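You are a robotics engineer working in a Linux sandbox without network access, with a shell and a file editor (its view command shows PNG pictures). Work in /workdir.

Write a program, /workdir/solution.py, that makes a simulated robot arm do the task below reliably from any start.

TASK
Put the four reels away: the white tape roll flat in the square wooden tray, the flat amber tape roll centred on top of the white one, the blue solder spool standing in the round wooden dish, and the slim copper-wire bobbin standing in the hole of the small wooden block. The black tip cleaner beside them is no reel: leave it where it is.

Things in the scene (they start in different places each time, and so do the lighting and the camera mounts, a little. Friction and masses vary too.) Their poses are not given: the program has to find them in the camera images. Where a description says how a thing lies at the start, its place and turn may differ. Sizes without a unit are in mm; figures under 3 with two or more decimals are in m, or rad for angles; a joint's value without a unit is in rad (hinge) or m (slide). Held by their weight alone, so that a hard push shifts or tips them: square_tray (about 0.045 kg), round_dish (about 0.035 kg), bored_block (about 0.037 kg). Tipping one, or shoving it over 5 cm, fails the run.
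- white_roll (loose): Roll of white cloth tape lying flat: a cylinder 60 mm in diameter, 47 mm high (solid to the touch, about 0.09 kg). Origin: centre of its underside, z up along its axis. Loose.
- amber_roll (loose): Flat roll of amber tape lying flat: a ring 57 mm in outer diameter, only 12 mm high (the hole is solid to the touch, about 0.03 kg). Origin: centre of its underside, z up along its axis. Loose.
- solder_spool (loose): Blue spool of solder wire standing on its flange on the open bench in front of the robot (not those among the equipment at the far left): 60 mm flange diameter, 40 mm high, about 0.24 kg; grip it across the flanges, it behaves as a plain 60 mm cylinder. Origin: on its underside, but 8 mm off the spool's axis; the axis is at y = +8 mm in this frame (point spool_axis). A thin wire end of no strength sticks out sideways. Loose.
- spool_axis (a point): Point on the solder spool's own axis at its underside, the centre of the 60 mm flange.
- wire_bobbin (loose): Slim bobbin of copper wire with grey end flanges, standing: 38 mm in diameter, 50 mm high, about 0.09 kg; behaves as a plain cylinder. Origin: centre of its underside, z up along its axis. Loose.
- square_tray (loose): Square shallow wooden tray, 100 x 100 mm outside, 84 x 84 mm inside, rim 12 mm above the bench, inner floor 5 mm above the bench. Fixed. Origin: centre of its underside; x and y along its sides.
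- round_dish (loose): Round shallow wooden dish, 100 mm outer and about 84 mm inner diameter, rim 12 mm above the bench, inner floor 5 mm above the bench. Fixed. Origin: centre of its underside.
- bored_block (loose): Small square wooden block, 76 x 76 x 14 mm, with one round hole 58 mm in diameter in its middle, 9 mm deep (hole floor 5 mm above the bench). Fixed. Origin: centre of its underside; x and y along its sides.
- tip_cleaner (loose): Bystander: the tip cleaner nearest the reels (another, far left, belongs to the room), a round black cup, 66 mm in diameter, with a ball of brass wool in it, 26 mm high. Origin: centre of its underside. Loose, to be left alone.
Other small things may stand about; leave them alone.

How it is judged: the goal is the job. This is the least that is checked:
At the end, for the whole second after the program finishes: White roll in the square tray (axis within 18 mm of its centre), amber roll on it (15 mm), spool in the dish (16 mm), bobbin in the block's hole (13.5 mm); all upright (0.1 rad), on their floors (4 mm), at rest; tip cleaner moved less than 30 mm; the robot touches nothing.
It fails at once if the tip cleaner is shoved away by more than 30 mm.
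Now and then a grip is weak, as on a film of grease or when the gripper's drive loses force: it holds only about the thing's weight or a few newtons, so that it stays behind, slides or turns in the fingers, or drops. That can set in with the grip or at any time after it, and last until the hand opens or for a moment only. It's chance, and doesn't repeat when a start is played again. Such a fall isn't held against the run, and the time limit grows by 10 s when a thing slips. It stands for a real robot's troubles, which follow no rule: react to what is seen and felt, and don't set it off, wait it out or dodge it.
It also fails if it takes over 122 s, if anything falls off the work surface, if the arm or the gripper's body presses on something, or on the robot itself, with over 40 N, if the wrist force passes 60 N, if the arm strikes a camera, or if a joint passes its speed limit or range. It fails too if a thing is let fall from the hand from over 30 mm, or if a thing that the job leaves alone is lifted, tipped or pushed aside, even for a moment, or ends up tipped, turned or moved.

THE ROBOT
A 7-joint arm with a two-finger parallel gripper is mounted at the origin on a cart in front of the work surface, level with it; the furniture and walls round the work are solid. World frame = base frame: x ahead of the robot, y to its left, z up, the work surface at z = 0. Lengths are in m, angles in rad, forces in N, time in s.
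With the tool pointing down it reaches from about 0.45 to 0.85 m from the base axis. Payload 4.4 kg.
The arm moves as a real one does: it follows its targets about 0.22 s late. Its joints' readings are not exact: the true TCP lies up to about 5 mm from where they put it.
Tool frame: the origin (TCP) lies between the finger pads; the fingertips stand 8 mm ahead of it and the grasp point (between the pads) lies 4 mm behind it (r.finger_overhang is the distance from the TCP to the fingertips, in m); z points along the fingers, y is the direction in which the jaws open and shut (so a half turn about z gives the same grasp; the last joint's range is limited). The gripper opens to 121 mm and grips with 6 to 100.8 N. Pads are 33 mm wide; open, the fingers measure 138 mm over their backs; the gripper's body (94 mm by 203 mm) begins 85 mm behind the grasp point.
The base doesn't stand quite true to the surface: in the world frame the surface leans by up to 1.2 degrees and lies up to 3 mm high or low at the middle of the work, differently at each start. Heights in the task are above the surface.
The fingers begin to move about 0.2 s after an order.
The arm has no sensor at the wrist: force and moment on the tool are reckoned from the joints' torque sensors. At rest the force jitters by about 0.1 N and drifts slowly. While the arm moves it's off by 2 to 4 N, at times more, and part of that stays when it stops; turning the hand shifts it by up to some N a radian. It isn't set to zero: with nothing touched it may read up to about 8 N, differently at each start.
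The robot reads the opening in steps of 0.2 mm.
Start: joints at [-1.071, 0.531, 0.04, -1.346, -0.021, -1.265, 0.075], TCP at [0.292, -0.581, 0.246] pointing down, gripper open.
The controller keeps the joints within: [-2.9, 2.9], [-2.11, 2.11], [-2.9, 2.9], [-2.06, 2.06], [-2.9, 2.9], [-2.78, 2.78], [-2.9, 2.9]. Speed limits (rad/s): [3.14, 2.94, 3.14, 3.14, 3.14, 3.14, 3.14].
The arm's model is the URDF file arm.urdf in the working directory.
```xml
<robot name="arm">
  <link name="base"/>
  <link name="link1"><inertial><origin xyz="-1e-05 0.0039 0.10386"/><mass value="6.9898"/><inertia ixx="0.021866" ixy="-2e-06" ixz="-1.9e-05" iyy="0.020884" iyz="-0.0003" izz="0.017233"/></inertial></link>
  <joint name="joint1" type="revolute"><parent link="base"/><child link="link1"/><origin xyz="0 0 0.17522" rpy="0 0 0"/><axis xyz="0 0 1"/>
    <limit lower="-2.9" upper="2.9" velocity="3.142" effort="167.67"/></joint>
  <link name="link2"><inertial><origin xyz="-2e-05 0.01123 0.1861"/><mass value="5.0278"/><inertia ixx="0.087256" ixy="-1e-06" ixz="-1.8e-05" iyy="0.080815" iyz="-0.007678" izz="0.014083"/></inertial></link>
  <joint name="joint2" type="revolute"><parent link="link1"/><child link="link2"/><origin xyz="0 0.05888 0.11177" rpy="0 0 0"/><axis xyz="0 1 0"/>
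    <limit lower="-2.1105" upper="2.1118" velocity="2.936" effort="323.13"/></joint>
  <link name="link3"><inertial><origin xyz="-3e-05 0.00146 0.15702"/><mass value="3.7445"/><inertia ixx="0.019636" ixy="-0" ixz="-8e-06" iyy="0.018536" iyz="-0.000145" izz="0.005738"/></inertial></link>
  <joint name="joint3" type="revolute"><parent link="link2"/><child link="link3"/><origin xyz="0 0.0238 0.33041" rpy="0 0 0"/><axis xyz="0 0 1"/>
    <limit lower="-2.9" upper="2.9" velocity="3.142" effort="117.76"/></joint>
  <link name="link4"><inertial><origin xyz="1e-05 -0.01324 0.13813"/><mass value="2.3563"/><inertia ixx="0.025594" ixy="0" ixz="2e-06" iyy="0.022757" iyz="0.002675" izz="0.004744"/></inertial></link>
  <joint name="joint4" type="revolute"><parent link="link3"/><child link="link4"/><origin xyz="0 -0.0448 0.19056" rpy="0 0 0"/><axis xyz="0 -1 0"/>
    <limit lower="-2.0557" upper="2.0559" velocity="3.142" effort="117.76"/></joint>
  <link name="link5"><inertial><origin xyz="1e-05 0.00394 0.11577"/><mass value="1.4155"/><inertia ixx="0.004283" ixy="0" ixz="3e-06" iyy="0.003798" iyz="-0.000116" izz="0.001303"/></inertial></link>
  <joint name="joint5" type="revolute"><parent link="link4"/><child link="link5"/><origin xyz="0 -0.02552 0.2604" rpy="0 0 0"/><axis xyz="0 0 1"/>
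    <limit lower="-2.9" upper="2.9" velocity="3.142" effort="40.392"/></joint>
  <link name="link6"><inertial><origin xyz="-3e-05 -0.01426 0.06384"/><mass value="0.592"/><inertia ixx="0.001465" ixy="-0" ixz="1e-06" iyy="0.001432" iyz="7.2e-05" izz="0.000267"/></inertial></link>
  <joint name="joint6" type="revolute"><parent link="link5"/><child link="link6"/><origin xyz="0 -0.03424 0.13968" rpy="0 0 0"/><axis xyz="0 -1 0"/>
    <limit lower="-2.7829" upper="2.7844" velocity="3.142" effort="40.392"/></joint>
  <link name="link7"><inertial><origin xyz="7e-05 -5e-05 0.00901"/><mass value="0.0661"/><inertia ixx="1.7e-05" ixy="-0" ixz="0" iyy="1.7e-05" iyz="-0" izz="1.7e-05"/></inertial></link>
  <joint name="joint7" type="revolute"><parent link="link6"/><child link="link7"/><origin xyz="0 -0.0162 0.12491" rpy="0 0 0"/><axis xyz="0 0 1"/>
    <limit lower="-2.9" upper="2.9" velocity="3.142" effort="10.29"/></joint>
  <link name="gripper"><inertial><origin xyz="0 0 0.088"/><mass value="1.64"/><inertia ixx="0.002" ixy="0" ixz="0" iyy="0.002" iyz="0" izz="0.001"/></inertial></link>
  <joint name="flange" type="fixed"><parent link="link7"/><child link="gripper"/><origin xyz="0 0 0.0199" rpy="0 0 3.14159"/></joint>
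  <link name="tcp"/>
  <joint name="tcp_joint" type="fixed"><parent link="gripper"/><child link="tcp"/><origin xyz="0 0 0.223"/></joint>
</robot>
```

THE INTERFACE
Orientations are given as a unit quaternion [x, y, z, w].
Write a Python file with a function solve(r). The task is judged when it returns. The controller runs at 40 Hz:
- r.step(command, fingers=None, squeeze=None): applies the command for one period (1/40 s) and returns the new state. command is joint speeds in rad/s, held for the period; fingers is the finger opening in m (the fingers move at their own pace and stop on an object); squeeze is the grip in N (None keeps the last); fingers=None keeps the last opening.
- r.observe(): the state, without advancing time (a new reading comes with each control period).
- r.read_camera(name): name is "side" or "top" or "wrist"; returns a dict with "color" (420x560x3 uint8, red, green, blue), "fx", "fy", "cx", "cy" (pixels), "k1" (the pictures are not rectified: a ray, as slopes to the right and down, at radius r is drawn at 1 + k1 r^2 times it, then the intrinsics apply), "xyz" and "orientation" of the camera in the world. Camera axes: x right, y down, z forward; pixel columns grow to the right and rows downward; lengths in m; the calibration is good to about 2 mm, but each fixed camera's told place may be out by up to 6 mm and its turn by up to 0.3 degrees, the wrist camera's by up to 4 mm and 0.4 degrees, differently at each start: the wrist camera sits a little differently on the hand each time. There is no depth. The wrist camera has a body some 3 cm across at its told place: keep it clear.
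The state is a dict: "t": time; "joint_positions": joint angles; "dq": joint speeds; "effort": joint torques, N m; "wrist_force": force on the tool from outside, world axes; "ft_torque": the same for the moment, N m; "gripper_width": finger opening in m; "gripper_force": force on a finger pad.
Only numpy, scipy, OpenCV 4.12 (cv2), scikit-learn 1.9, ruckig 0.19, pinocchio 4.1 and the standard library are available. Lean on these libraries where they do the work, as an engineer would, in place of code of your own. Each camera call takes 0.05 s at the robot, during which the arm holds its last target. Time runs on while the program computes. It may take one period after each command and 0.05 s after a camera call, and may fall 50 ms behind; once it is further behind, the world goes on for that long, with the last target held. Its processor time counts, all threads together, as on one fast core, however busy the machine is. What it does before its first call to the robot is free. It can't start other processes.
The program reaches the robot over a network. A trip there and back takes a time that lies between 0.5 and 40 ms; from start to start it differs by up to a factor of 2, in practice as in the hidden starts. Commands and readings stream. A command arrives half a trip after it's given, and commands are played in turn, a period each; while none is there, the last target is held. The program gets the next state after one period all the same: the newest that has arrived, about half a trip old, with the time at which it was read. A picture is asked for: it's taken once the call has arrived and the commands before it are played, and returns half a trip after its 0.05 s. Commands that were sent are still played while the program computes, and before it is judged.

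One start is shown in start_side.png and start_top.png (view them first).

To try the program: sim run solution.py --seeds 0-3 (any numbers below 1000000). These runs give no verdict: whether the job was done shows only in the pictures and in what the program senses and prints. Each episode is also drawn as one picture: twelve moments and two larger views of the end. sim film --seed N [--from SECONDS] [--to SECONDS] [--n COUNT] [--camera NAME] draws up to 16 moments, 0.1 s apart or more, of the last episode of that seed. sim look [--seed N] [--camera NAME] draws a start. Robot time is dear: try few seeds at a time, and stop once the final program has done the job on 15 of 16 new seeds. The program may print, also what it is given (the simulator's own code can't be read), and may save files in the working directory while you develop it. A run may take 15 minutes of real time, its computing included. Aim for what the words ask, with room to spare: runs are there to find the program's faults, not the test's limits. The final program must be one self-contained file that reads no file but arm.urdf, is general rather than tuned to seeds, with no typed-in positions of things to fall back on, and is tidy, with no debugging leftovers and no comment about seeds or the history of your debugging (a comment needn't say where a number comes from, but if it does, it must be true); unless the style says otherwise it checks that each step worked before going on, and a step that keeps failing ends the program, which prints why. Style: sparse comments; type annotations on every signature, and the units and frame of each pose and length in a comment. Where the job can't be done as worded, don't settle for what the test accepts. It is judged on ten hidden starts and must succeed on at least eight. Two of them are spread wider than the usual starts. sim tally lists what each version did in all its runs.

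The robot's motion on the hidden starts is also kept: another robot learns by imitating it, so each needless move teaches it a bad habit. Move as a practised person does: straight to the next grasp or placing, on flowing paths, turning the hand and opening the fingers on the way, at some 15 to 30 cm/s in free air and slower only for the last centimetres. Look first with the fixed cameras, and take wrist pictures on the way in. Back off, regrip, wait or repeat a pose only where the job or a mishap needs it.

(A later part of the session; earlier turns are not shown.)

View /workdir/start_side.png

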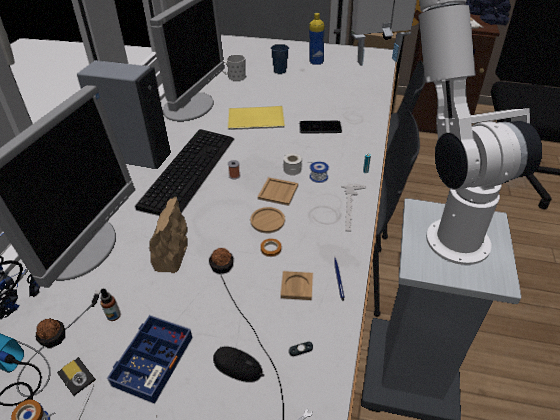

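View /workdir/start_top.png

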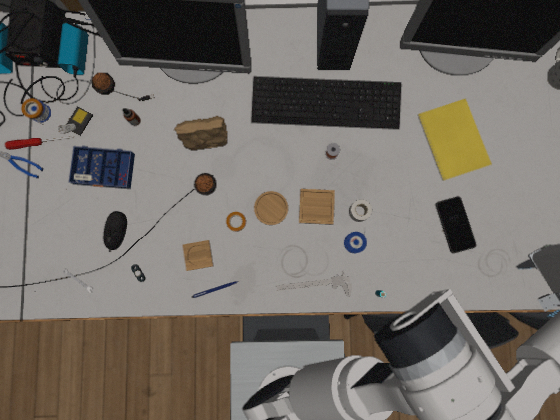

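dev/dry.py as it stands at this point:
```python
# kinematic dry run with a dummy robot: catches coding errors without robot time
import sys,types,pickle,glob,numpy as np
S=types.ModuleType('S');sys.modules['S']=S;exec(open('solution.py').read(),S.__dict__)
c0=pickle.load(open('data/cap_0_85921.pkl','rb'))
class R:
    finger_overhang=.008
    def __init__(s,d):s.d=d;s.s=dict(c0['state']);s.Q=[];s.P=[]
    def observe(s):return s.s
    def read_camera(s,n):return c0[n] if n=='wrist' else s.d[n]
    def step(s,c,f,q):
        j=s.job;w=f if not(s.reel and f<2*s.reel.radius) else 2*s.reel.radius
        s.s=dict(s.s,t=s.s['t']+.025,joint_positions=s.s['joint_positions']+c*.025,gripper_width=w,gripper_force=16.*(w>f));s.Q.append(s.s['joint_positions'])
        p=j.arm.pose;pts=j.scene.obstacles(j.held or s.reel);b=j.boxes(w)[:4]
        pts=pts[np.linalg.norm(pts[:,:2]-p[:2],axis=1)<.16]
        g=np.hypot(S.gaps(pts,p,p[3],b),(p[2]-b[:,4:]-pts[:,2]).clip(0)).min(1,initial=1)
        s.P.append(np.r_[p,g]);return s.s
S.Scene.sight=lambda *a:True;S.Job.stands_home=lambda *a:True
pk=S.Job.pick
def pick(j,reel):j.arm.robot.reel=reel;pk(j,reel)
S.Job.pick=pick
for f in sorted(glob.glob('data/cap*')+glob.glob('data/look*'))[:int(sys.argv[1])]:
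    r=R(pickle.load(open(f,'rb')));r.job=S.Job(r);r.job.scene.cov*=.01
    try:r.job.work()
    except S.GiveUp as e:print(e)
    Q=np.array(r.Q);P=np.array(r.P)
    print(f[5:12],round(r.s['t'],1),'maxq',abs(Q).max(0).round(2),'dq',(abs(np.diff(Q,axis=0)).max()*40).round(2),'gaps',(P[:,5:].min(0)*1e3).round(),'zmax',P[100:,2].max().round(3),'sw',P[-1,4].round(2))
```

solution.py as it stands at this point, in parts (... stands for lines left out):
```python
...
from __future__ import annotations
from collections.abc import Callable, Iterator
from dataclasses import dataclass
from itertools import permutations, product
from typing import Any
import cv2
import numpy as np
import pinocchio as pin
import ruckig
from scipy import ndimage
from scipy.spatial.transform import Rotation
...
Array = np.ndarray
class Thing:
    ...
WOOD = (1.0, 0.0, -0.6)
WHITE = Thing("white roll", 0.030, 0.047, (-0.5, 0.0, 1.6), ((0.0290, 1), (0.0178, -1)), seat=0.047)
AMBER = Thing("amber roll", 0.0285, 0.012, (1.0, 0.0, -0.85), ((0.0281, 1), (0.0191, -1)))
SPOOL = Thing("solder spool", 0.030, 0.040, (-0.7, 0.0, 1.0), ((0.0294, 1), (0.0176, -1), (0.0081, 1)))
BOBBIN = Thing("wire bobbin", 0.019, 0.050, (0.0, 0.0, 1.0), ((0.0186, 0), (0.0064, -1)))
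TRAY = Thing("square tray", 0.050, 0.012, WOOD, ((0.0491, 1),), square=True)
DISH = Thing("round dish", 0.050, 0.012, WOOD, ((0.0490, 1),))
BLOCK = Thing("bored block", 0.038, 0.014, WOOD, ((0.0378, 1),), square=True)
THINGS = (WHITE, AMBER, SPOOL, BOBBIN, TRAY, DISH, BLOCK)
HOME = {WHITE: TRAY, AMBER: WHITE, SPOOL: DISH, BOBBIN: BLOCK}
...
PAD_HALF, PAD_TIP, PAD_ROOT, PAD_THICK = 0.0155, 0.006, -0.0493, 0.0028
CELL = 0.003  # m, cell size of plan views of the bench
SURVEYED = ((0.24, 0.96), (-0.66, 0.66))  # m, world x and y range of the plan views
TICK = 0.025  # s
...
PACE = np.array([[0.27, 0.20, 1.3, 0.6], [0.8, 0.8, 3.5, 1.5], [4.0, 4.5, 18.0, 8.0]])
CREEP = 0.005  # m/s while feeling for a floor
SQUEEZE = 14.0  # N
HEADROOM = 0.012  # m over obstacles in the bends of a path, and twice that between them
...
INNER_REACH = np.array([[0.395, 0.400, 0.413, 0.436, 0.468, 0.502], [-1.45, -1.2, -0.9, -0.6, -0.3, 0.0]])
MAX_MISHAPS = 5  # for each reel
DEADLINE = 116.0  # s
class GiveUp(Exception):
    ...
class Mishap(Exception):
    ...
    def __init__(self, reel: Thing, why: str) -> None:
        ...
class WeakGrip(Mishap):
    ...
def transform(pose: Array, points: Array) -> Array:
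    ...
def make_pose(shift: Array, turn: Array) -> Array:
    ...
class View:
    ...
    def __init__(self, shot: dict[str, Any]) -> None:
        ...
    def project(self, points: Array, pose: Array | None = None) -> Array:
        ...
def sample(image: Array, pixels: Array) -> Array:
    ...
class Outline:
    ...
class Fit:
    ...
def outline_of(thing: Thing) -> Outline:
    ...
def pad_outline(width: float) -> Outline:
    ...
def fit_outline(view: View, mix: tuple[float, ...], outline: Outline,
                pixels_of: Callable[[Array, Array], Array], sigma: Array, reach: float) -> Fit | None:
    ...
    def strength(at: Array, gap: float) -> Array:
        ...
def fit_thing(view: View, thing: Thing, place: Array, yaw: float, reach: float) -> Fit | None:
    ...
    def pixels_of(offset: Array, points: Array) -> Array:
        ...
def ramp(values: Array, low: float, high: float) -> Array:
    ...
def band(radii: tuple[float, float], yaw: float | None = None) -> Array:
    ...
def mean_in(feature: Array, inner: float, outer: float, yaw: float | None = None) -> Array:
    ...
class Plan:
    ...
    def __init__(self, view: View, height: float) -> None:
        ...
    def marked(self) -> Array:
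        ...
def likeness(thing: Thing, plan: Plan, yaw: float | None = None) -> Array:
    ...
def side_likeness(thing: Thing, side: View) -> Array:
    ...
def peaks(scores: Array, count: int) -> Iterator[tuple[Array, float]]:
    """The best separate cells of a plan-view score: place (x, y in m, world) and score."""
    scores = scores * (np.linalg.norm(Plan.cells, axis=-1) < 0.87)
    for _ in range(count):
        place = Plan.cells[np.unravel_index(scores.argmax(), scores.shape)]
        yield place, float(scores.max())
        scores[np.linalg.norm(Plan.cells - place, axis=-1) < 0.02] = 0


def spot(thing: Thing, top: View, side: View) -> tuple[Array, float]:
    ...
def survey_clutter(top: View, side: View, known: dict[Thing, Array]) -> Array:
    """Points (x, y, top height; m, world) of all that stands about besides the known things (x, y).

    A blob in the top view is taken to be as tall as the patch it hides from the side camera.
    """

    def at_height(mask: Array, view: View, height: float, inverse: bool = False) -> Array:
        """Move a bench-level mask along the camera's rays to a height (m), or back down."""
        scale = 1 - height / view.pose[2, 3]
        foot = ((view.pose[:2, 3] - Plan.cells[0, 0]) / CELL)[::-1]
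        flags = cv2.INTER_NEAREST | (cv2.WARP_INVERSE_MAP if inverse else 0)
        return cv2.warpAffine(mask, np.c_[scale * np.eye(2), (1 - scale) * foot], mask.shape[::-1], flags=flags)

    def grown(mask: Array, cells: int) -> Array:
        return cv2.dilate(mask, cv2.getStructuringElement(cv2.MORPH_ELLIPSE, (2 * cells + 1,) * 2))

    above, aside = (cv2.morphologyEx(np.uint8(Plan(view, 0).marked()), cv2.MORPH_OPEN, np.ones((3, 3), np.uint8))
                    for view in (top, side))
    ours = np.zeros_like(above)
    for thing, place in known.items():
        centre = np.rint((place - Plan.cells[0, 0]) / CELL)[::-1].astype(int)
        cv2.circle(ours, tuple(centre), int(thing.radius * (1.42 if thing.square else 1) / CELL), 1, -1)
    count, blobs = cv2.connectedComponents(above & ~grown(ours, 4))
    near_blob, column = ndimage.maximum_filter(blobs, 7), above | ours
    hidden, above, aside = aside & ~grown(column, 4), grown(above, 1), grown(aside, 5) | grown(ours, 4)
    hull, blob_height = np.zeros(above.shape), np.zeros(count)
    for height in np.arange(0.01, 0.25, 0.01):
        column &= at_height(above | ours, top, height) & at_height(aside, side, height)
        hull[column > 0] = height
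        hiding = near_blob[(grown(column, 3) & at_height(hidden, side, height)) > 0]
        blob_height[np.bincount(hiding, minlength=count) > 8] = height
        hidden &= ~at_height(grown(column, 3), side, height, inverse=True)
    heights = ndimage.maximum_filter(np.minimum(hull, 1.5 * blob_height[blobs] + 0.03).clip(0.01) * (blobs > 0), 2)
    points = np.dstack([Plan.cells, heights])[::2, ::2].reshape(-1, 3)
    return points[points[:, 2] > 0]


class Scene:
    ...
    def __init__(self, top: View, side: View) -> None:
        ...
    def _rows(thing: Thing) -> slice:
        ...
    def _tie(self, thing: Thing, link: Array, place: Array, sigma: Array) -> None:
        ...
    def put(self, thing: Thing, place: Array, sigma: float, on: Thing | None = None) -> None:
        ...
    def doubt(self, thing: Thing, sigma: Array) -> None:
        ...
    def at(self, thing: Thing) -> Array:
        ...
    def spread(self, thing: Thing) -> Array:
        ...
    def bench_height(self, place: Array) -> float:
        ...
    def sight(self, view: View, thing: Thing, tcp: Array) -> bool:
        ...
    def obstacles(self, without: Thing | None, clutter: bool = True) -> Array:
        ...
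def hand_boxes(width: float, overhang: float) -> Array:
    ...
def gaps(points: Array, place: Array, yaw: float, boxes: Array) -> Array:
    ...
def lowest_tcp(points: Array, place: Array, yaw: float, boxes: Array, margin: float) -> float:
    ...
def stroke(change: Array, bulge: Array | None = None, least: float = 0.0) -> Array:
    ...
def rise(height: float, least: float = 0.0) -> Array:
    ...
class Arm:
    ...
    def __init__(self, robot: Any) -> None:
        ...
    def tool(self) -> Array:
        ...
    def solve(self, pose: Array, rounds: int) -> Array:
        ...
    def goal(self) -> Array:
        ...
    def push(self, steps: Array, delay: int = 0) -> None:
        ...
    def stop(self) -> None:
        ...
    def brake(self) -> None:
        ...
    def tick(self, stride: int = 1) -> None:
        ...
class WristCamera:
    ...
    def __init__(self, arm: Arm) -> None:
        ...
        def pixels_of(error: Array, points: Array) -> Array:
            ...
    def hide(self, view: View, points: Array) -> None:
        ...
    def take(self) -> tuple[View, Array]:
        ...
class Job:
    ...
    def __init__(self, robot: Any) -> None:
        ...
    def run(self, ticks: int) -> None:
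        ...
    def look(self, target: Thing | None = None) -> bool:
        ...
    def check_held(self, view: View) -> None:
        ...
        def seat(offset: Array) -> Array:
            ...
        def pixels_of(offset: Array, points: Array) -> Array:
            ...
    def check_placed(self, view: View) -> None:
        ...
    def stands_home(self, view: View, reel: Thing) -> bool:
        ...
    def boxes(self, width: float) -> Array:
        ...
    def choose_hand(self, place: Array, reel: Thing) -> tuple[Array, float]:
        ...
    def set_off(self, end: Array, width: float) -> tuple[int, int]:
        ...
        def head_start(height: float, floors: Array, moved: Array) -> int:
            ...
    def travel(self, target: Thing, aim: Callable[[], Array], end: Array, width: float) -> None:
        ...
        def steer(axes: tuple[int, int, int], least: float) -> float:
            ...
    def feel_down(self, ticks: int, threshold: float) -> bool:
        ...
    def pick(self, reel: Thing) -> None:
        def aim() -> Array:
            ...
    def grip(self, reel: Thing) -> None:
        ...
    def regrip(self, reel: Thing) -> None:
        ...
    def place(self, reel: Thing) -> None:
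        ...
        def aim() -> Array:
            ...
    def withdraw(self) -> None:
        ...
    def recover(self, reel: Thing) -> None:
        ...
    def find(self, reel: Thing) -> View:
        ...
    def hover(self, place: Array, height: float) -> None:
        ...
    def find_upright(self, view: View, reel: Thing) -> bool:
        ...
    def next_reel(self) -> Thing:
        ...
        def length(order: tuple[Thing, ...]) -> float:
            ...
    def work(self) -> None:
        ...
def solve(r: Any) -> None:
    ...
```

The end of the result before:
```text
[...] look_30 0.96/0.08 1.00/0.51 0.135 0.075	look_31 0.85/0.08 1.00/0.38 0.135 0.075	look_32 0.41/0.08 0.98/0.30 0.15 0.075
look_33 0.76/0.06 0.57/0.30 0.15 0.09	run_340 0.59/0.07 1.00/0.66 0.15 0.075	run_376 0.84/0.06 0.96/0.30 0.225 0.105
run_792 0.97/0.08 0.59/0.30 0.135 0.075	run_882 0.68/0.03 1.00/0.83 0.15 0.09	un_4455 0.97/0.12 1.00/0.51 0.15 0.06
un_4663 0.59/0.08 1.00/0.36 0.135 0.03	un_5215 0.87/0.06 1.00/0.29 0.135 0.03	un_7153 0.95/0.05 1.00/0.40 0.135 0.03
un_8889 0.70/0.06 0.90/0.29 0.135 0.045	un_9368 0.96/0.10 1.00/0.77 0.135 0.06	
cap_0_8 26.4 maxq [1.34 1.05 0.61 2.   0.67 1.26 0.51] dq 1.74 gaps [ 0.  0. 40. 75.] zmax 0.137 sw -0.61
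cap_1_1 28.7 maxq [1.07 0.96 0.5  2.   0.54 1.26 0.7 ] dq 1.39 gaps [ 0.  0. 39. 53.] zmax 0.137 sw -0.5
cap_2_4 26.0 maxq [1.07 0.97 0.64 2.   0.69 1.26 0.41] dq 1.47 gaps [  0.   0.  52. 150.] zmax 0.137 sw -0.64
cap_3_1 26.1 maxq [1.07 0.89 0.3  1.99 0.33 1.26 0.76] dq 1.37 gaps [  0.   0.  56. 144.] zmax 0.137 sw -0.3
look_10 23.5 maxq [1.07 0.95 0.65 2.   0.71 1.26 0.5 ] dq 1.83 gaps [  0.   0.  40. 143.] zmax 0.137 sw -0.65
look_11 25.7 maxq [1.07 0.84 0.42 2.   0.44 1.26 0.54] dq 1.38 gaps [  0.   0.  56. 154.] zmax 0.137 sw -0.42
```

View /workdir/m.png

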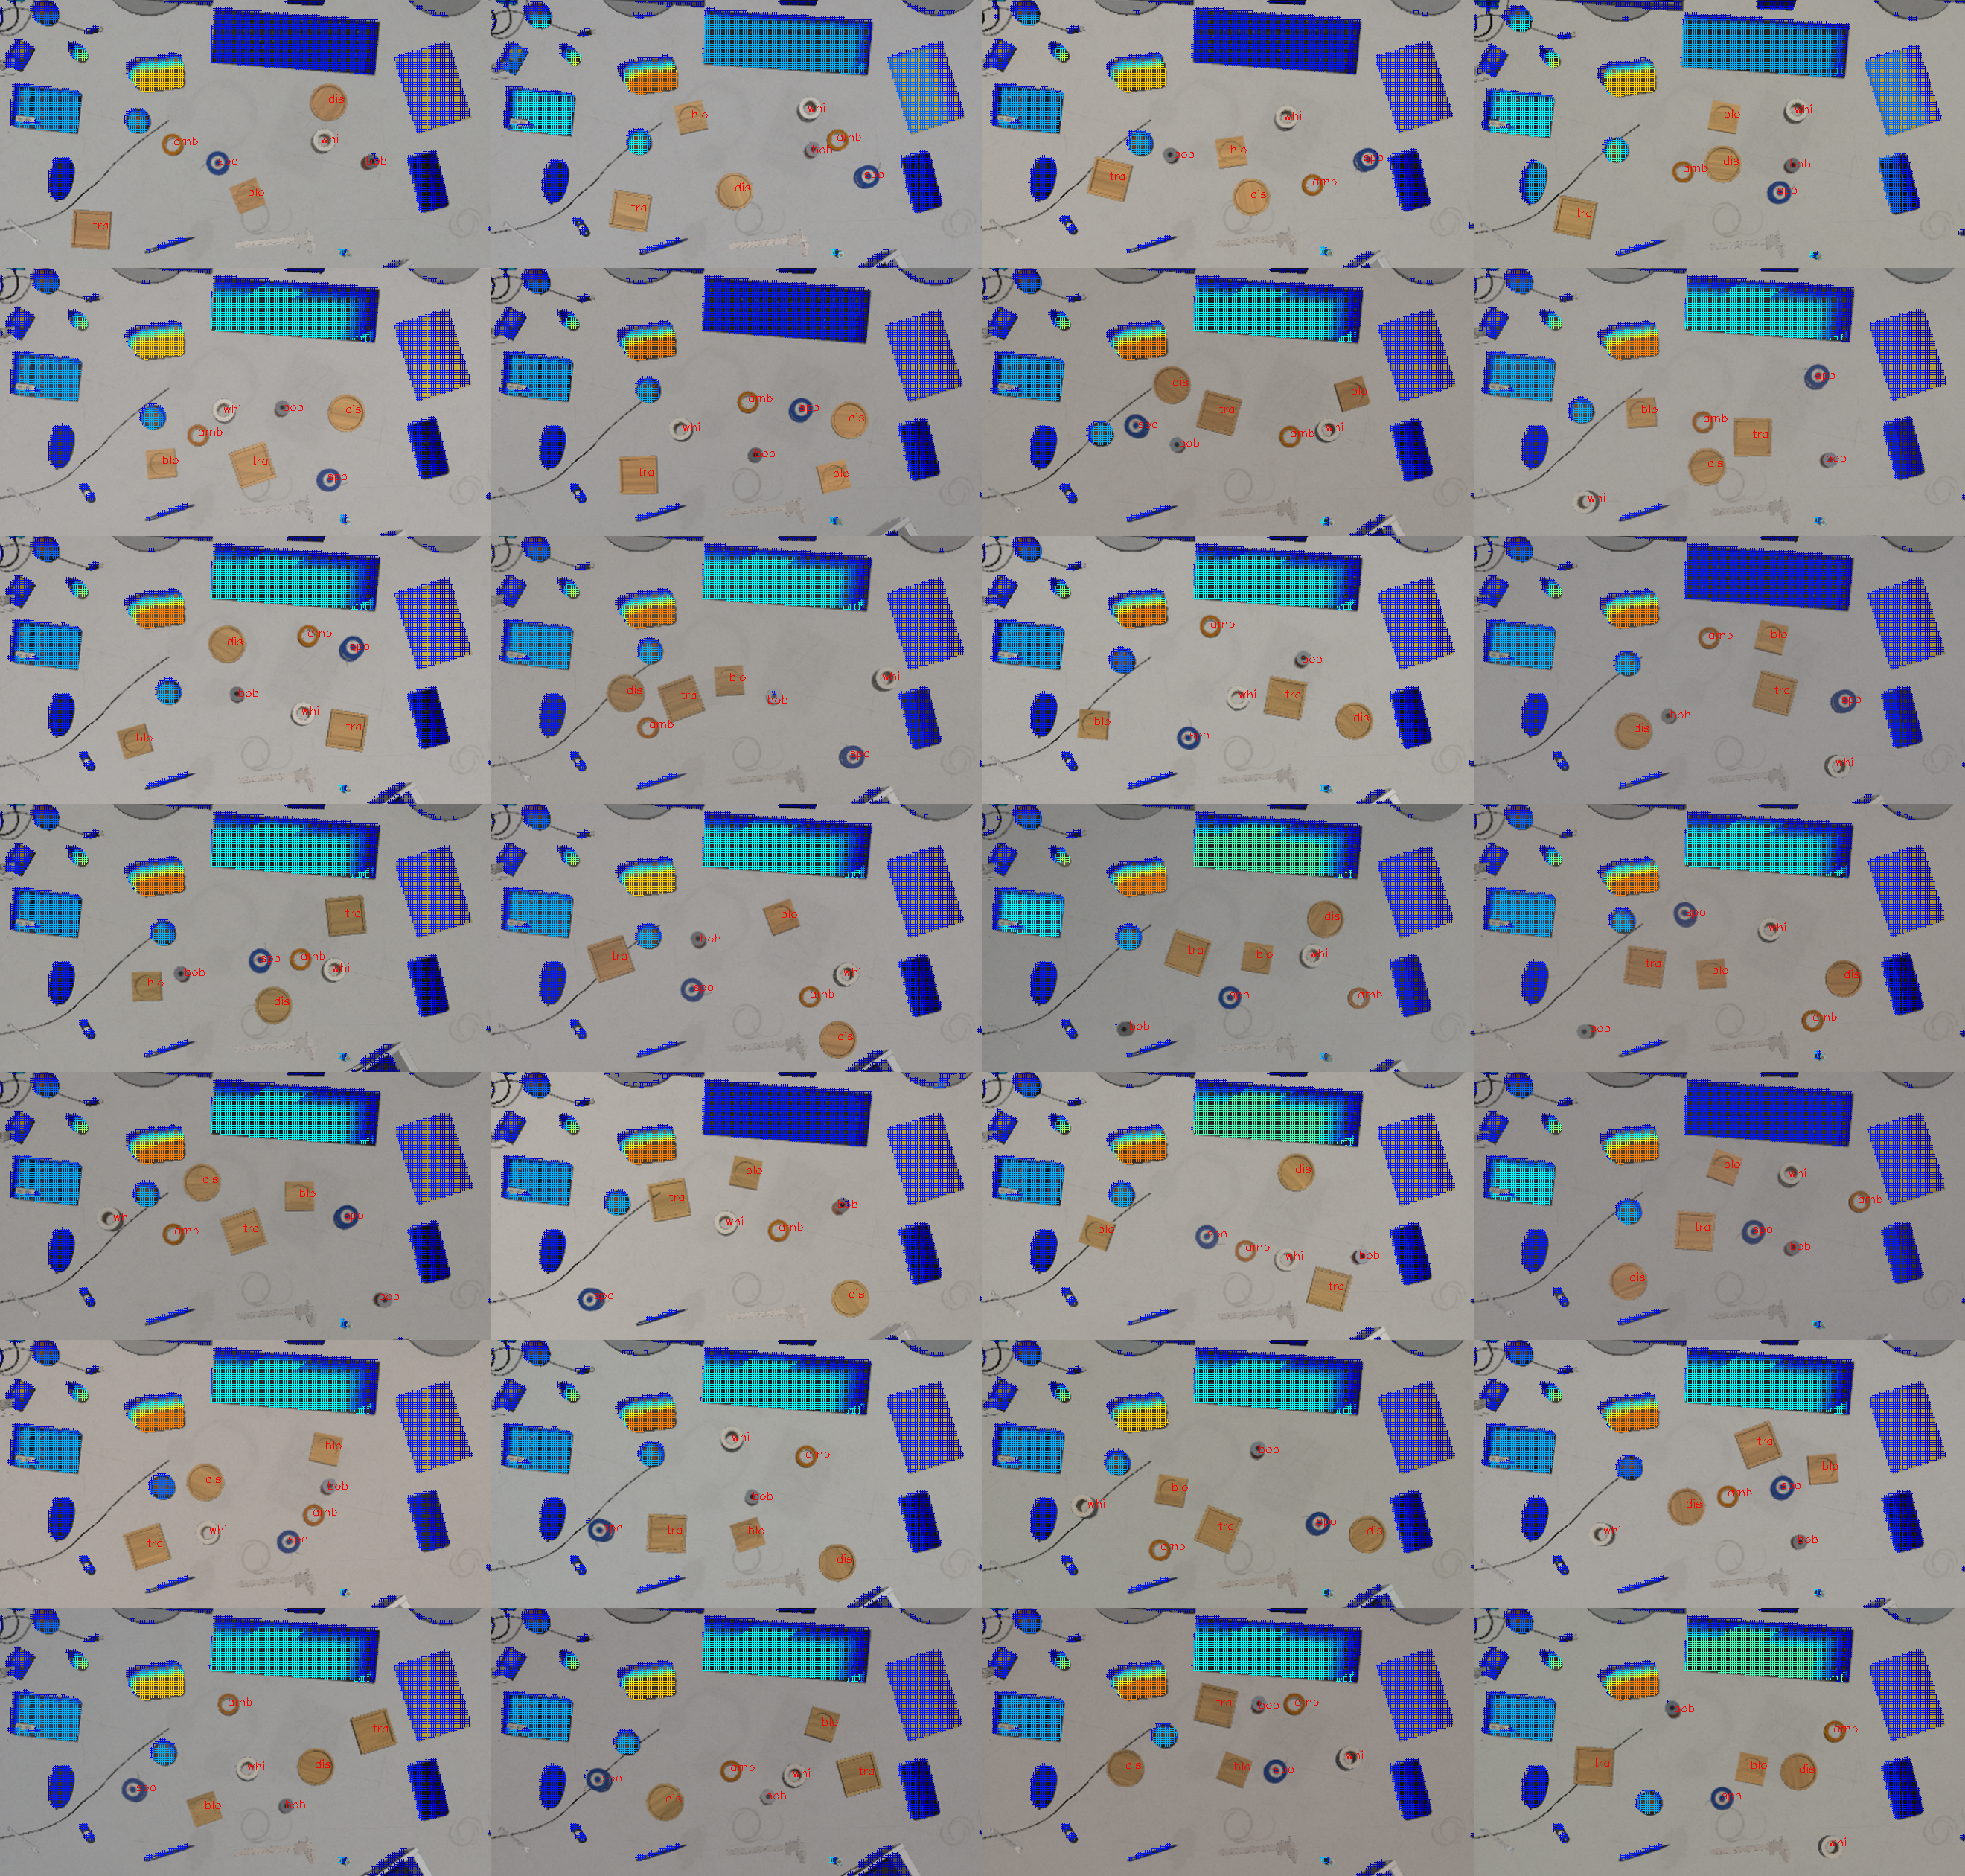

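```bash
cd /workdir; python3 - <<'E'
s=open('solution.py').read()
def rep(a,b):
    global s
    assert s.count(a)==1,(s.count(a),a)
    s=s.replace(a,b)
rep("    scores = scores * (np.linalg.norm(Plan.cells, axis=-1) < 0.87)","    scores = ndimage.gaussian_filter(scores, 0.6) * (np.linalg.norm(Plan.cells, axis=-1) < 0.87)")
rep('''        centre = np.rint((place - Plan.cells[0, 0]) / CELL)[::-1].astype(int)
        cv2.circle(ours, tuple(centre), int(thing.radius * (1.42 if thing.square else 1) / CELL), 1, -1)
''','''        leaning = place + (place - top.pose[:2, 3]) * thing.height / top.pose[2, 3]
        ends = np.rint((np.array([place, leaning]) - Plan.cells[0, 0]) / CELL)[:, ::-1].astype(int).tolist()
        cv2.line(ours, *ends, 1, int(thing.radius * (2.8 if thing.square else 2) / CELL))
''')
open('solution.py','w').write(s)
s=open('dev/dry.py').read()
s=s.replace("        p=j.arm.pose;","        s.s['wrist_force']=np.array([0,0,20.*bool(j.held and j.arm.pose[2]-j.hang[2]<j.scene.at(S.HOME[j.held])[2]+S.HOME[j.held].seat and np.linalg.norm(j.arm.pose[:2]-j.scene.at(S.HOME[j.held])[:2])<.01)])\n        p=j.arm.pose;")
s=s.replace("pts=j.scene.obstacles(j.held or s.reel)","pts=j.scene.obstacles(j.held or s.reel);pts=pts[~((j.held is S.AMBER or j.unchecked is S.AMBER)&(np.linalg.norm(pts[:,:2]-j.scene.at(S.WHITE)[:2],axis=1)<.033))]")
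s=s.replace("    Q=np.array","    sc=S.Scene(S.View(r.d['top']),S.View(r.d['side']));print('clutter gap',round(min(np.linalg.norm(sc.clutter[:,:2]-sc.at(t)[:2],axis=1).min()-t.radius for t in S.HOME)*1e3),end=' ')\n    Q=np.array")
open('dev/dry.py','w').write(s)
E
export OPENBLAS_NUM_THREADS=1; python3 dev/dry.py 28; cat -n solution.py | sed -n '395,720p'
```

```text
clutter gap 52 cap_0_8 20.3 maxq [1.34 1.04 0.61 2.   0.64 1.26 0.49] dq 1.72 gaps [ 8.  8. 40. 75.] zmax 0.143 sw -0.61
clutter gap 75 cap_1_1 22.6 maxq [1.07 0.96 0.5  2.   0.51 1.26 0.7 ] dq 1.39 gaps [ 8.  8. 39. 60.] zmax 0.143 sw -0.5
clutter gap 36 cap_2_4 20.0 maxq [1.07 0.96 0.6  2.   0.65 1.26 0.51] dq 1.46 gaps [  8.   8.  54. 147.] zmax 0.143 sw -0.6
clutter gap 72 cap_3_1 20.0 maxq [1.07 0.89 0.3  1.99 0.33 1.26 0.76] dq 1.37 gaps [  8.   8.  56. 145.] zmax 0.143 sw -0.3
clutter gap 68 look_10 17.4 maxq [1.07 0.94 0.65 2.   0.7  1.26 0.57] dq 1.85 gaps [  8.   8.  40. 150.] zmax 0.143 sw -0.65
clutter gap 74 look_11 19.6 maxq [1.07 0.83 0.39 2.   0.41 1.26 0.52] dq 1.46 gaps [  8.   8.  55. 157.] zmax 0.143 sw -0.39
clutter gap 39 look_12 18.5 maxq [1.07 0.83 0.04 1.99 0.02 1.26 0.72] dq 1.41 gaps [ 8.  8. 35. 60.] zmax 0.143 sw -0.01
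clutter gap 71 look_13 19.9 maxq [1.35 1.08 0.71 2.   0.76 1.26 0.68] dq 1.48 gaps [ 8.  8. 48. 76.] zmax 0.143 sw -0.71
clutter gap 56 look_14 19.4 maxq [1.07 0.86 0.04 1.99 0.02 1.26 0.5 ] dq 1.43 gaps [ 8.  8. 28. 84.] zmax 0.143 sw -0.0
clutter gap 32 look_15 20.2 maxq [1.07 0.88 0.24 1.99 0.26 1.26 0.7 ] dq 1.89 gaps [  8.   8.  54. 140.] zmax 0.143 sw -0.24
clutter gap 47 look_16 21.2 maxq [1.13 1.09 0.68 2.   0.73 1.26 0.84] dq 2.03 gaps [  8.   8.  25. 116.] zmax 0.143 sw -0.68
clutter gap 74 look_17 18.6 maxq [1.07 0.92 0.35 1.99 0.36 1.26 0.42] dq 1.46 gaps [  8.   8.  34. 113.] zmax 0.143 sw -0.35
clutter gap 75 look_18 17.9 maxq [1.07 1.08 0.72 2.   0.76 1.27 0.58] dq 2.04 gaps [  8.   8.  45. 135.] zmax 0.143 sw -0.72
clutter gap 83 look_19 21.4 maxq [1.07 1.03 0.76 2.   0.83 1.26 0.79] dq 2.01 gaps [ 8.  8. 55. 99.] zmax 0.143 sw -0.76
clutter gap 48 look_20 20.4 maxq [1.14 1.   0.58 2.   0.62 1.26 0.72] dq 1.39 gaps [  8.   8.  64. 121.] zmax 0.143 sw -0.58
clutter gap 56 look_21 20.7 maxq [1.17 0.91 0.44 2.   0.51 1.26 0.63] dq 1.47 gaps [ 8.  8. 35. 63.] zmax 0.143 sw -0.44
clutter gap 52 look_22 18.8 maxq [1.07 0.78 0.04 1.99 0.02 1.26 0.29] dq 1.39 gaps [ 8.  8. 35. 60.] zmax 0.143 sw -0.01
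clutter gap 99 look_23 20.5 maxq [1.13 0.89 0.34 1.99 0.36 1.26 0.89] dq 1.36 gaps [ 8.  8. 47. 60.] zmax 0.143 sw -0.34
clutter gap 82 look_24 19.9 maxq [1.07 0.93 0.33 1.99 0.37 1.26 0.49] dq 1.37 gaps [  8.   8.  38. 120.] zmax 0.143 sw -0.33
clutter gap 54 look_25 21.2 maxq [1.07 0.95 0.31 1.99 0.31 1.26 0.51] dq 1.28 gaps [  8.   8.  64. 160.] zmax 0.143 sw -0.31
clutter gap 100 look_26 19.4 maxq [1.1  1.03 0.65 2.   0.7  1.26 0.74] dq 1.61 gaps [  8.   8.  44. 135.] zmax 0.143 sw -0.65
clutter gap 65 look_27 21.1 maxq [1.09 0.99 0.57 2.   0.6  1.26 0.66] dq 1.64 gaps [  8.   8.  40. 119.] zmax 0.143 sw -0.57
clutter gap 50 look_28 18.3 maxq [1.07 0.97 0.6  2.   0.69 1.26 0.48] dq 1.48 gaps [  8.   8.  50. 132.] zmax 0.143 sw -0.6
clutter gap 99 look_29 18.4 maxq [1.07 0.88 0.31 1.99 0.33 1.26 1.25] dq 2.12 gaps [  8.   8.  55. 135.] zmax 0.143 sw -0.31
clutter gap 62 look_30 20.9 maxq [1.07 1.04 0.62 2.   0.67 1.26 0.76] dq 1.6 gaps [ 8.  8. 25. 76.] zmax 0.143 sw -0.62
clutter gap 61 look_31 19.9 maxq [1.07 0.91 0.4  2.   0.43 1.26 0.49] dq 1.49 gaps [  8.   8.  55. 136.] zmax 0.143 sw -0.4
clutter gap 47 look_32 19.3 maxq [1.07 0.88 0.04 1.93 0.02 1.26 0.63] dq 1.91 gaps [  8.   8.  26. 116.] zmax 0.143 sw 0.0
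clutter gap 49 look_33 20.7 maxq [1.07 1.04 0.61 2.   0.66 1.26 0.9 ] dq 2.5 gaps [ 8.  8. 21. 55.] zmax 0.143 sw -0.61
   395	    def put(self, thing: Thing, place: Array, sigma: float, on: Thing | None = None) -> None:
   396	        """Note that a thing now stands at place (x, y in m, world) on another, or on the bench."""
   397	        link = np.zeros((3, len(self.mean)))
   398	        if on:
   399	            link[2, self._rows(on).stop - 1] = 1
   400	        else:
   401	            link[2, :3] = np.r_[1, place - self.middle]
   402	        height = link[2] @ self.mean + (on.seat if on else 0.0)
   403	        self._tie(thing, link, np.r_[place, height], np.array([sigma, sigma, 0.001]))
   404	
   405	    def doubt(self, thing: Thing, sigma: Array) -> None:
   406	        """Allow that a thing has moved by about sigma (x, y, z in m)."""
   407	        self.cov[self._rows(thing), self._rows(thing)] += np.diag(sigma**2)
   408	
   409	    def at(self, thing: Thing) -> Array:
   410	        """Centre of a thing's underside (m, world)."""
   411	        return self.mean[self._rows(thing)].copy()
   412	
   413	    def spread(self, thing: Thing) -> Array:
   414	        """Standard deviations of that place (m)."""
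   415	        return np.sqrt(np.diag(self.cov)[self._rows(thing)])
   416	
   417	    def bench_height(self, place: Array) -> float:
   418	        """Height of the bench at (x, y), all in m in the world."""
   419	        return float(self.mean[:3] @ np.r_[1, place - self.middle])
   420	
   421	    def sight(self, view: View, thing: Thing, tcp: Array) -> bool:
   422	        """Update a thing from a wrist picture taken with the TCP at tcp (m, world), if it shows."""
   423	        rows, place = self._rows(thing), self.at(thing)
   424	        fit = fit_thing(view, thing, place, self.yaw[thing], 0.005 + 2.5 * self.spread(thing).max())
   425	        if fit is None or fit.support < 0.6:
   426	            return False
   427	        ray, offset = place - view.pose[:3, 3], fit.values[:3]
   428	        noise = fit.cov[:3, :3] + 0.007**2 * np.outer(ray, ray)
   429	        noise += (0.0005 + 0.01 * np.linalg.norm(place - tcp)) ** 2 * np.eye(3)
   430	        precision = np.linalg.inv(self.cov[rows, rows] + noise)
   431	        if offset @ precision @ offset > 20:
   432	            return False
   433	        gain = self.cov[:, rows] @ precision
   434	        self.mean += gain @ offset
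   435	        self.cov -= gain @ self.cov[rows]
   436	        self.yaw[thing] += fit.values[3] * (fit.cov[3, 3] < 0.02**2)
   437	        return True
   438	
   439	    def obstacles(self, without: Thing | None, clutter: bool = True) -> Array:
   440	        """Points (x, y, top height; m, world) of everything but one thing."""
   441	        groups = []
   442	        if clutter:
   443	            places = self.clutter[:, :2] + self.mean[3:5]
   444	            groups.append(np.c_[places, self.clutter[:, 2] + self.mean[0] + (places - self.middle) @ self.mean[1:3]])
   445	        for thing in THINGS:
   446	            if thing is not without:
   447	                rim = outline_of(thing).points
   448	                rim[:, :2] *= thing.radius / thing.edges[0][0]
   449	                groups.append(transform(make_pose(self.at(thing), [0, 0, self.yaw[thing]]), rim))
   450	        return np.concatenate(groups)
   451	
   452	
   453	def hand_boxes(width: float, overhang: float) -> Array:
   454	    """The hand as boxes: middle x, y, half sizes x, y and lowest z, in m in the tool frame."""
   455	    finger = width / 2 + 0.0045
   456	    return np.array([(0, finger, 0.0165, 0.0045, overhang), (0, -finger, 0.0165, 0.0045, overhang),
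   457	                     (0, 0, 0.047, 0.1015, -0.089), (0.08, -0.007, 0.02, 0.02, -0.18)])
   458	
   459	
   460	def gaps(points: Array, place: Array, yaw: float, boxes: Array) -> Array:
   461	    """Level distance (m) from each box to each point, with the TCP over place (x, y in m, world)."""
   462	    turned = ((points[:, 0] - place[0]) + 1j * (points[:, 1] - place[1])) * np.exp(-1j * yaw)
   463	    outside = abs(np.stack([turned.real, -turned.imag], -1) - boxes[:, None, :2]) - boxes[:, None, 2:4]
   464	    return np.linalg.norm(outside.clip(0), axis=-1)
   465	
   466	
   467	def lowest_tcp(points: Array, place: Array, yaw: float, boxes: Array, margin: float) -> float:
   468	    """TCP height (m, world) at which the boxes just clear the points within margin (m) of them."""
   469	    points = points[(abs(points[:, :2] - place[:2]) < 0.115 + margin).all(1)]
   470	    return float(np.max(points[:, 2] + boxes[:, 4:], where=gaps(points, place, yaw, boxes) < margin, initial=0.0))
   471	
   472	
   473	def stroke(change: Array, bulge: Array | None = None, least: float = 0.0) -> Array:
   474	    """Steps, one per tick, of a smooth rest-to-rest change of hand pose that takes at least least s.
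   475	
   476	    The path bows out by bulge (x, y in m, world) at its middle.
   477	    """
   478	    bulge = np.zeros(2) if bulge is None else bulge
   479	    size = np.r_[np.hypot(np.linalg.norm(change[:2]), 2.5 * np.linalg.norm(bulge)), abs(change[2:])]
   480	    goal, profile = ruckig.InputParameter(1), ruckig.Trajectory(1)
   481	    goal.target_position = [1.0]
   482	    goal.max_velocity, goal.max_acceleration, goal.max_jerk = (PACE / size.clip(1e-3)).min(1)[:, None].tolist()
   483	    ruckig.Ruckig(1).calculate(goal, profile)
   484	    ticks = int(np.ceil(max(profile.duration, least) / TICK))
   485	    done = np.array([profile.at_time(t)[0] for t in np.linspace(0, profile.duration, ticks + 1)])
   486	    return np.diff(done * change + 4 * done * (1 - done) * np.r_[bulge, 0, 0, 0], axis=0)
   487	
   488	
   489	def rise(height: float, least: float = 0.0) -> Array:
   490	    """A stroke straight up by height (m)."""
   491	    return stroke(np.array([0, 0, height, 0, 0]), least=least)
   492	
   493	
   494	class Arm:
   495	    """Streams the sum of overlapping strokes to the robot, the tool pointing down.
   496	
   497	    A hand pose is the TCP's x, y, z (m, world), its yaw about the vertical and joint 3 (rad).
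   498	    """
   499	
   500	    def __init__(self, robot: Any) -> None:
   501	        self.model = pin.buildModelFromUrdf("arm.urdf")
   502	        self.data, self.frame = self.model.createData(), self.model.getFrameId("tcp")
   503	        self.robot, self.state = robot, robot.observe()
   504	        self.joints = np.array(self.state["joint_positions"])
   505	        tool = self.tool()
   506	        self.pose = np.r_[tool[:3, 3], np.arctan2(tool[1, 0], tool[0, 0]), self.joints[2]]
   507	        self.steps = np.zeros((0, 5))
   508	        self.fingers = self.state["gripper_width"]
   509	
   510	    def tool(self) -> Array:
   511	        """The measured tool pose (4x4, world)."""
   512	        pin.framesForwardKinematics(self.model, self.data, np.array(self.state["joint_positions"]))
   513	        return self.data.oMf[self.frame].homogeneous
   514	
   515	    def solve(self, pose: Array, rounds: int) -> Array:
   516	        """Joint angles (rad) for a hand pose, by Newton steps from the present target."""
   517	        joints, turn = self.joints.copy(), pin.rpy.rpyToMatrix(np.pi, 0, pose[3])
   518	        for _ in range(rounds):
   519	            jacobian = pin.computeFrameJacobian(self.model, self.data, joints, self.frame, pin.LOCAL_WORLD_ALIGNED)
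   520	            now = pin.updateFramePlacement(self.model, self.data, self.frame)
   521	            error = np.r_[pose[:3] - now.translation, pin.log3(turn @ now.rotation.T), pose[4] - joints[2]]
   522	            step = np.linalg.solve(np.vstack([jacobian, np.eye(7)[2]]), error)
   523	            joints += step / max(1.0, abs(step).max() / 0.3)
   524	        return joints
   525	
   526	    def goal(self) -> Array:
   527	        """The hand pose at which the queued strokes end."""
   528	        return self.pose + self.steps.sum(0)
   529	
   530	    def push(self, steps: Array, delay: int = 0) -> None:
   531	        """Add a stroke that begins delay ticks from now."""
   532	        self.steps = np.pad(self.steps, ((0, max(0, delay + len(steps) - len(self.steps))), (0, 0)))
   533	        self.steps[delay:delay + len(steps)] += steps
   534	
   535	    def stop(self) -> None:
   536	        self.steps = self.steps[:0]
   537	
   538	    def brake(self) -> None:
   539	        """Replace what is queued by a short run-out."""
   540	        self.steps = np.linspace(1, 0, 8)[:, None] * self.steps[:1].sum(0)
   541	
   542	    def tick(self, stride: int = 1) -> None:
   543	        """Play stride queued steps in one control period."""
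   544	        self.pose, self.steps = self.pose + self.steps[:stride].sum(0), self.steps[stride:]
   545	        joints = self.solve(self.pose, 2)
   546	        if (joints > self.model.upperPositionLimit - 0.005).any() or (joints < self.model.lowerPositionLimit + 0.005).any():
   547	            raise GiveUp("the path leaves the arm's reach")
   548	        speeds = (joints - self.joints) / TICK
   549	        speeds /= max(1.0, abs(speeds).max() / 2.5)
   550	        self.joints += speeds * TICK
   551	        self.state = self.robot.step(speeds, self.fingers, SQUEEZE)
   552	        if self.state["t"] > DEADLINE:
   553	            raise GiveUp("time is up")
   554	
   555	
   556	class WristCamera:
   557	    """Takes wrist pictures, with the mount corrected by where the finger pads appear."""
   558	
   559	    def __init__(self, arm: Arm) -> None:
   560	        self.arm = arm
   561	        view = View(arm.robot.read_camera("wrist"))
   562	        told = np.linalg.inv(arm.tool()) @ view.pose
   563	        view.clear[300:] = 0
   564	
   565	        def pixels_of(error: Array, points: Array) -> Array:
   566	            return view.project(points, told @ make_pose(error[:3], error[3:]))
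   567	
   568	        sigma = np.repeat([0.003, 0.004], 3)
   569	        fit = fit_outline(view, (-1.0, 0.0, 1.0), pad_outline(arm.state["gripper_width"]), pixels_of, sigma, 0.009)
   570	        if fit is None or fit.support < 0.7:
   571	            raise GiveUp("the wrist camera does not show the finger pads")
   572	        self.error = make_pose(fit.values[:3], fit.values[3:])
   573	        self.mount = told @ self.error  # 4x4, tool frame
   574	
   575	    def hide(self, view: View, points: Array) -> None:
   576	        """Mask what lies behind the hull of points (m, tool frame)."""
   577	        cv2.fillConvexPoly(view.clear, cv2.convexHull(np.int32(view.project(points, self.mount).round())), 0)
   578	
   579	    def take(self) -> tuple[View, Array]:
   580	        """A picture with the hand masked, and the tool's pose (4x4, world) at that moment."""
   581	        before = self.arm.state["gripper_width"]
   582	        view = View(self.arm.robot.read_camera("wrist"))
   583	        view.pose = view.pose @ self.error
   584	        narrow, wide = sorted((before, self.arm.robot.observe()["gripper_width"]))
   585	        finger = np.array(list(product((-0.018, 0.018), (narrow / 2 - 0.001, wide / 2 + 0.011), (0.009, -0.08))))
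   586	        self.hide(view, finger)
   587	        self.hide(view, finger * [1, -1, 1])
   588	        view.clear[290:] = 0
   589	        return view, view.pose @ np.linalg.inv(self.mount)
   590	
   591	
   592	class Job:
   593	    """Picks and places the reels, checking each step and mending what goes wrong."""
   594	
   595	    def __init__(self, robot: Any) -> None:
   596	        self.arm, self.overhang = Arm(robot), robot.finger_overhang
   597	        self.camera = WristCamera(self.arm)
   598	        self.scene = Scene(View(robot.read_camera("top")), View(robot.read_camera("side")))
   599	        self.todo = set(HOME)
   600	        self.unchecked: Thing | None = None  # let go at its home, but not yet seen there
   601	        self.held: Thing | None = None
   602	        self.hang = np.zeros(3)  # centre of the held reel's underside, in m in the tool frame
   603	        self.tilt = 0.0  # rad, the held reel's turn about the tool's y axis
   604	        self.lift_off: Array | None = None  # hand pose of the grip, until the hand has risen from it
   605	
   606	    def run(self, ticks: int) -> None:
   607	        """Play queued motion, watching the grip."""
   608	        for _ in range(ticks):
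   609	            self.arm.tick()
   610	            if not self.held:
   611	                continue
   612	            if self.arm.state["gripper_width"] < 2 * self.held.radius - 0.006:
   613	                raise Mishap(self.held, "slipped out of the fingers")
   614	            if self.lift_off is not None and self.arm.pose[2] > self.lift_off[2] + 0.01:
   615	                self.lift_off = None
   616	            if self.lift_off is not None and self.arm.state["gripper_force"] < 0.6 * SQUEEZE:
   617	                raise WeakGrip(self.held, "the grip is weak")
   618	
   619	    def look(self, target: Thing | None = None) -> bool:
   620	        """Take a wrist picture in passing and learn from it. True if it showed the target."""
   621	        # The arm's target stands still for a picture, so it runs ahead before and catches up after.
   622	        self.arm.tick(2)
   623	        view, tool = self.camera.take()
   624	        if self.held:
   625	            self.check_held(view)
   626	        if self.unchecked:
   627	            self.check_placed(view)
   628	        wanted = {thing for reel in self.todo for thing in (reel, HOME[reel])} - {self.held, target}
   629	        seen = bool(target) and self.scene.sight(view, target, tool[:3, 3])
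   630	        near = sorted(wanted, key=lambda thing: np.linalg.norm(self.scene.at(thing) - tool[:3, 3]))
   631	        for thing in near[:3]:
   632	            self.scene.sight(view, thing, tool[:3, 3])
   633	        self.arm.tick(2)
   634	        return seen
   635	
   636	    def check_held(self, view: View) -> None:
   637	        """Measure how the reel sits in the fingers, then mask it."""
   638	        reel = self.held
   639	        upright = make_pose(np.zeros(3), [np.pi, 0, 0])
   640	
   641	        def seat(offset: Array) -> Array:
   642	            return make_pose(self.hang + offset[:3], [0, self.tilt + offset[3], 0]) @ upright
   643	
   644	        def pixels_of(offset: Array, points: Array) -> Array:
   645	            return view.project(transform(seat(offset), points), self.camera.mount)
   646	
   647	        best, support = None, 0.6
   648	        for turn in (0.001, 0.2):  # a turn is only believed if it fits much better
   649	            fit = fit_outline(view, reel.mix, outline_of(reel), pixels_of, np.array([0.01, 0.001, 0.01, turn]), 0.006)
   650	            if fit and fit.support > support:
   651	                best, support = fit, fit.support + 0.15
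   652	        if best:
   653	            self.hang, self.tilt = self.hang + best.values[:3], self.tilt + best.values[3]
   654	        top = outline_of(reel).points * [1.1, 1.1, 1]
   655	        self.camera.hide(view, transform(seat(np.zeros(4)), np.r_[top, top * [1, 1, 0]]))
   656	
   657	    def check_placed(self, view: View) -> None:
   658	        """Make sure that the reel last let go stands centred at its home."""
   659	        reel, self.unchecked = self.unchecked, None
   660	        if not self.stands_home(view, reel):
   661	            raise Mishap(reel, "not seen standing at its home")
   662	
   663	    def stands_home(self, view: View, reel: Thing) -> bool:
   664	        home = HOME[reel]
   665	        seat = self.scene.at(home) + [0, 0, home.seat]
   666	        fit = fit_thing(view, reel, seat, 0.0, 0.008)
   667	        if fit is None or fit.support < 0.65 or np.linalg.norm(fit.values[:2]) > 0.008 or abs(fit.values[2]) > 0.006:
   668	            return False
   669	        self.scene.put(reel, seat[:2] + fit.values[:2], 0.001, home)
   670	        return True
   671	
   672	    def boxes(self, width: float) -> Array:
   673	        """The hand at an opening (m) and the held reel, as in hand_boxes."""
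   674	        boxes = hand_boxes(width, self.overhang)
   675	        if self.held:
   676	            boxes = np.vstack([boxes, np.r_[self.hang[:2], self.held.radius, self.held.radius, self.hang[2]]])
   677	        return boxes
   678	
   679	    def choose_hand(self, place: Array, reel: Thing) -> tuple[Array, float]:
   680	        """The hand pose with the TCP at place (m, world) and the opening (m) that suit a reel there."""
   681	        start, points = self.arm.goal(), self.scene.obstacles(reel)
   682	        points = points[np.linalg.norm(points[:, :2] - place[:2], axis=1) < 0.16]
   683	        radii = [np.linalg.norm(self.scene.at(thing)[:2]) for thing in THINGS]
   684	        swivel = min(start[4], np.interp(min(radii), *INNER_REACH))
   685	        last_joint = self.arm.solve(np.r_[place, start[3], swivel], 16)[6]
   686	        heading = np.arctan2(*(place - start[:3])[1::-1])
   687	        options = []
   688	        for turn, play in product(np.linspace(-np.pi / 2, np.pi / 2, 25), (0.012, 0.007)):
   689	            if abs(last_joint - turn) < 2.4:
   690	                boxes = hand_boxes(2 * (reel.radius + play), self.overhang)
   691	                in_way = points[:, 2] > place[2] - boxes[:, 4:] - 0.004
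   692	                gap = np.min(gaps(points, place, start[3] + turn, boxes), axis=1, where=in_way, initial=1.0)
   693	                crowding = np.sum(((np.array([0.02, 0.02, 0.035, 0.035]) - gap).clip(0) / 0.008) ** 2)
   694	                backwards = max(0.0, -np.cos(start[3] + turn - heading))  # the hand hides what is behind it
   695	                cost = crowding + 0.25 * turn**2 + 0.2 * (last_joint - turn) ** 2 + 0.5 * backwards - 400 * play
   696	                options.append((cost, turn, play))
   697	        _, turn, play = min(options)
   698	        return np.r_[place, start[3] + turn, swivel], 2 * (reel.radius + play)
   699	
   700	    def set_off(self, end: Array, width: float) -> tuple[int, int]:
   701	        """Queue the lift and the crossing towards a hand pose, for an opening (m) on the way.
   702	
   703	        Returns the ticks after which the crossing begins and the descent may begin.
   704	        """
   705	        start = self.arm.goal()
   706	        change = (end - start) * [1, 1, 0, 1, 1]
   707	        share = np.linspace(0.1, 0.9, 9)
   708	        inner = min(np.interp(end[4], *INNER_REACH[::-1]), np.linalg.norm(start[:2]), np.linalg.norm(end[:2]))
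   709	        short = inner - np.linalg.norm(start[:2] + share[:, None] * change[:2], axis=1)
   710	        middle = start[:2] + change[:2] / 2
   711	        across = stroke(change, 1.1 * (short / (4 * share * (1 - share))).max().clip(0) * middle / np.linalg.norm(middle))
   712	        path = start + np.cumsum(across, axis=0)
   713	
   714	        points = self.scene.obstacles(self.held)
   715	        boxes = np.vstack([self.boxes(width), self.boxes(self.arm.fingers)[:2], (0, 0, 0.0165, width / 2, self.overhang)])
   716	        floor = np.array([lowest_tcp(points, pose, pose[3], boxes, 0.015) for pose in path[::2]])
   717	        floor = np.repeat(ndimage.maximum_filter1d(floor, 3), 2)[:len(path)]
   718	        floor = np.maximum(floor, max(end[2], start[2] + 0.015 if self.held else 0.0)) + HEADROOM
   719	        cruise = floor.max() + HEADROOM
   720	        sweep = np.array([1, 1, 0, 0.05, 0])  # m at the fingertips per m or rad of hand pose
```

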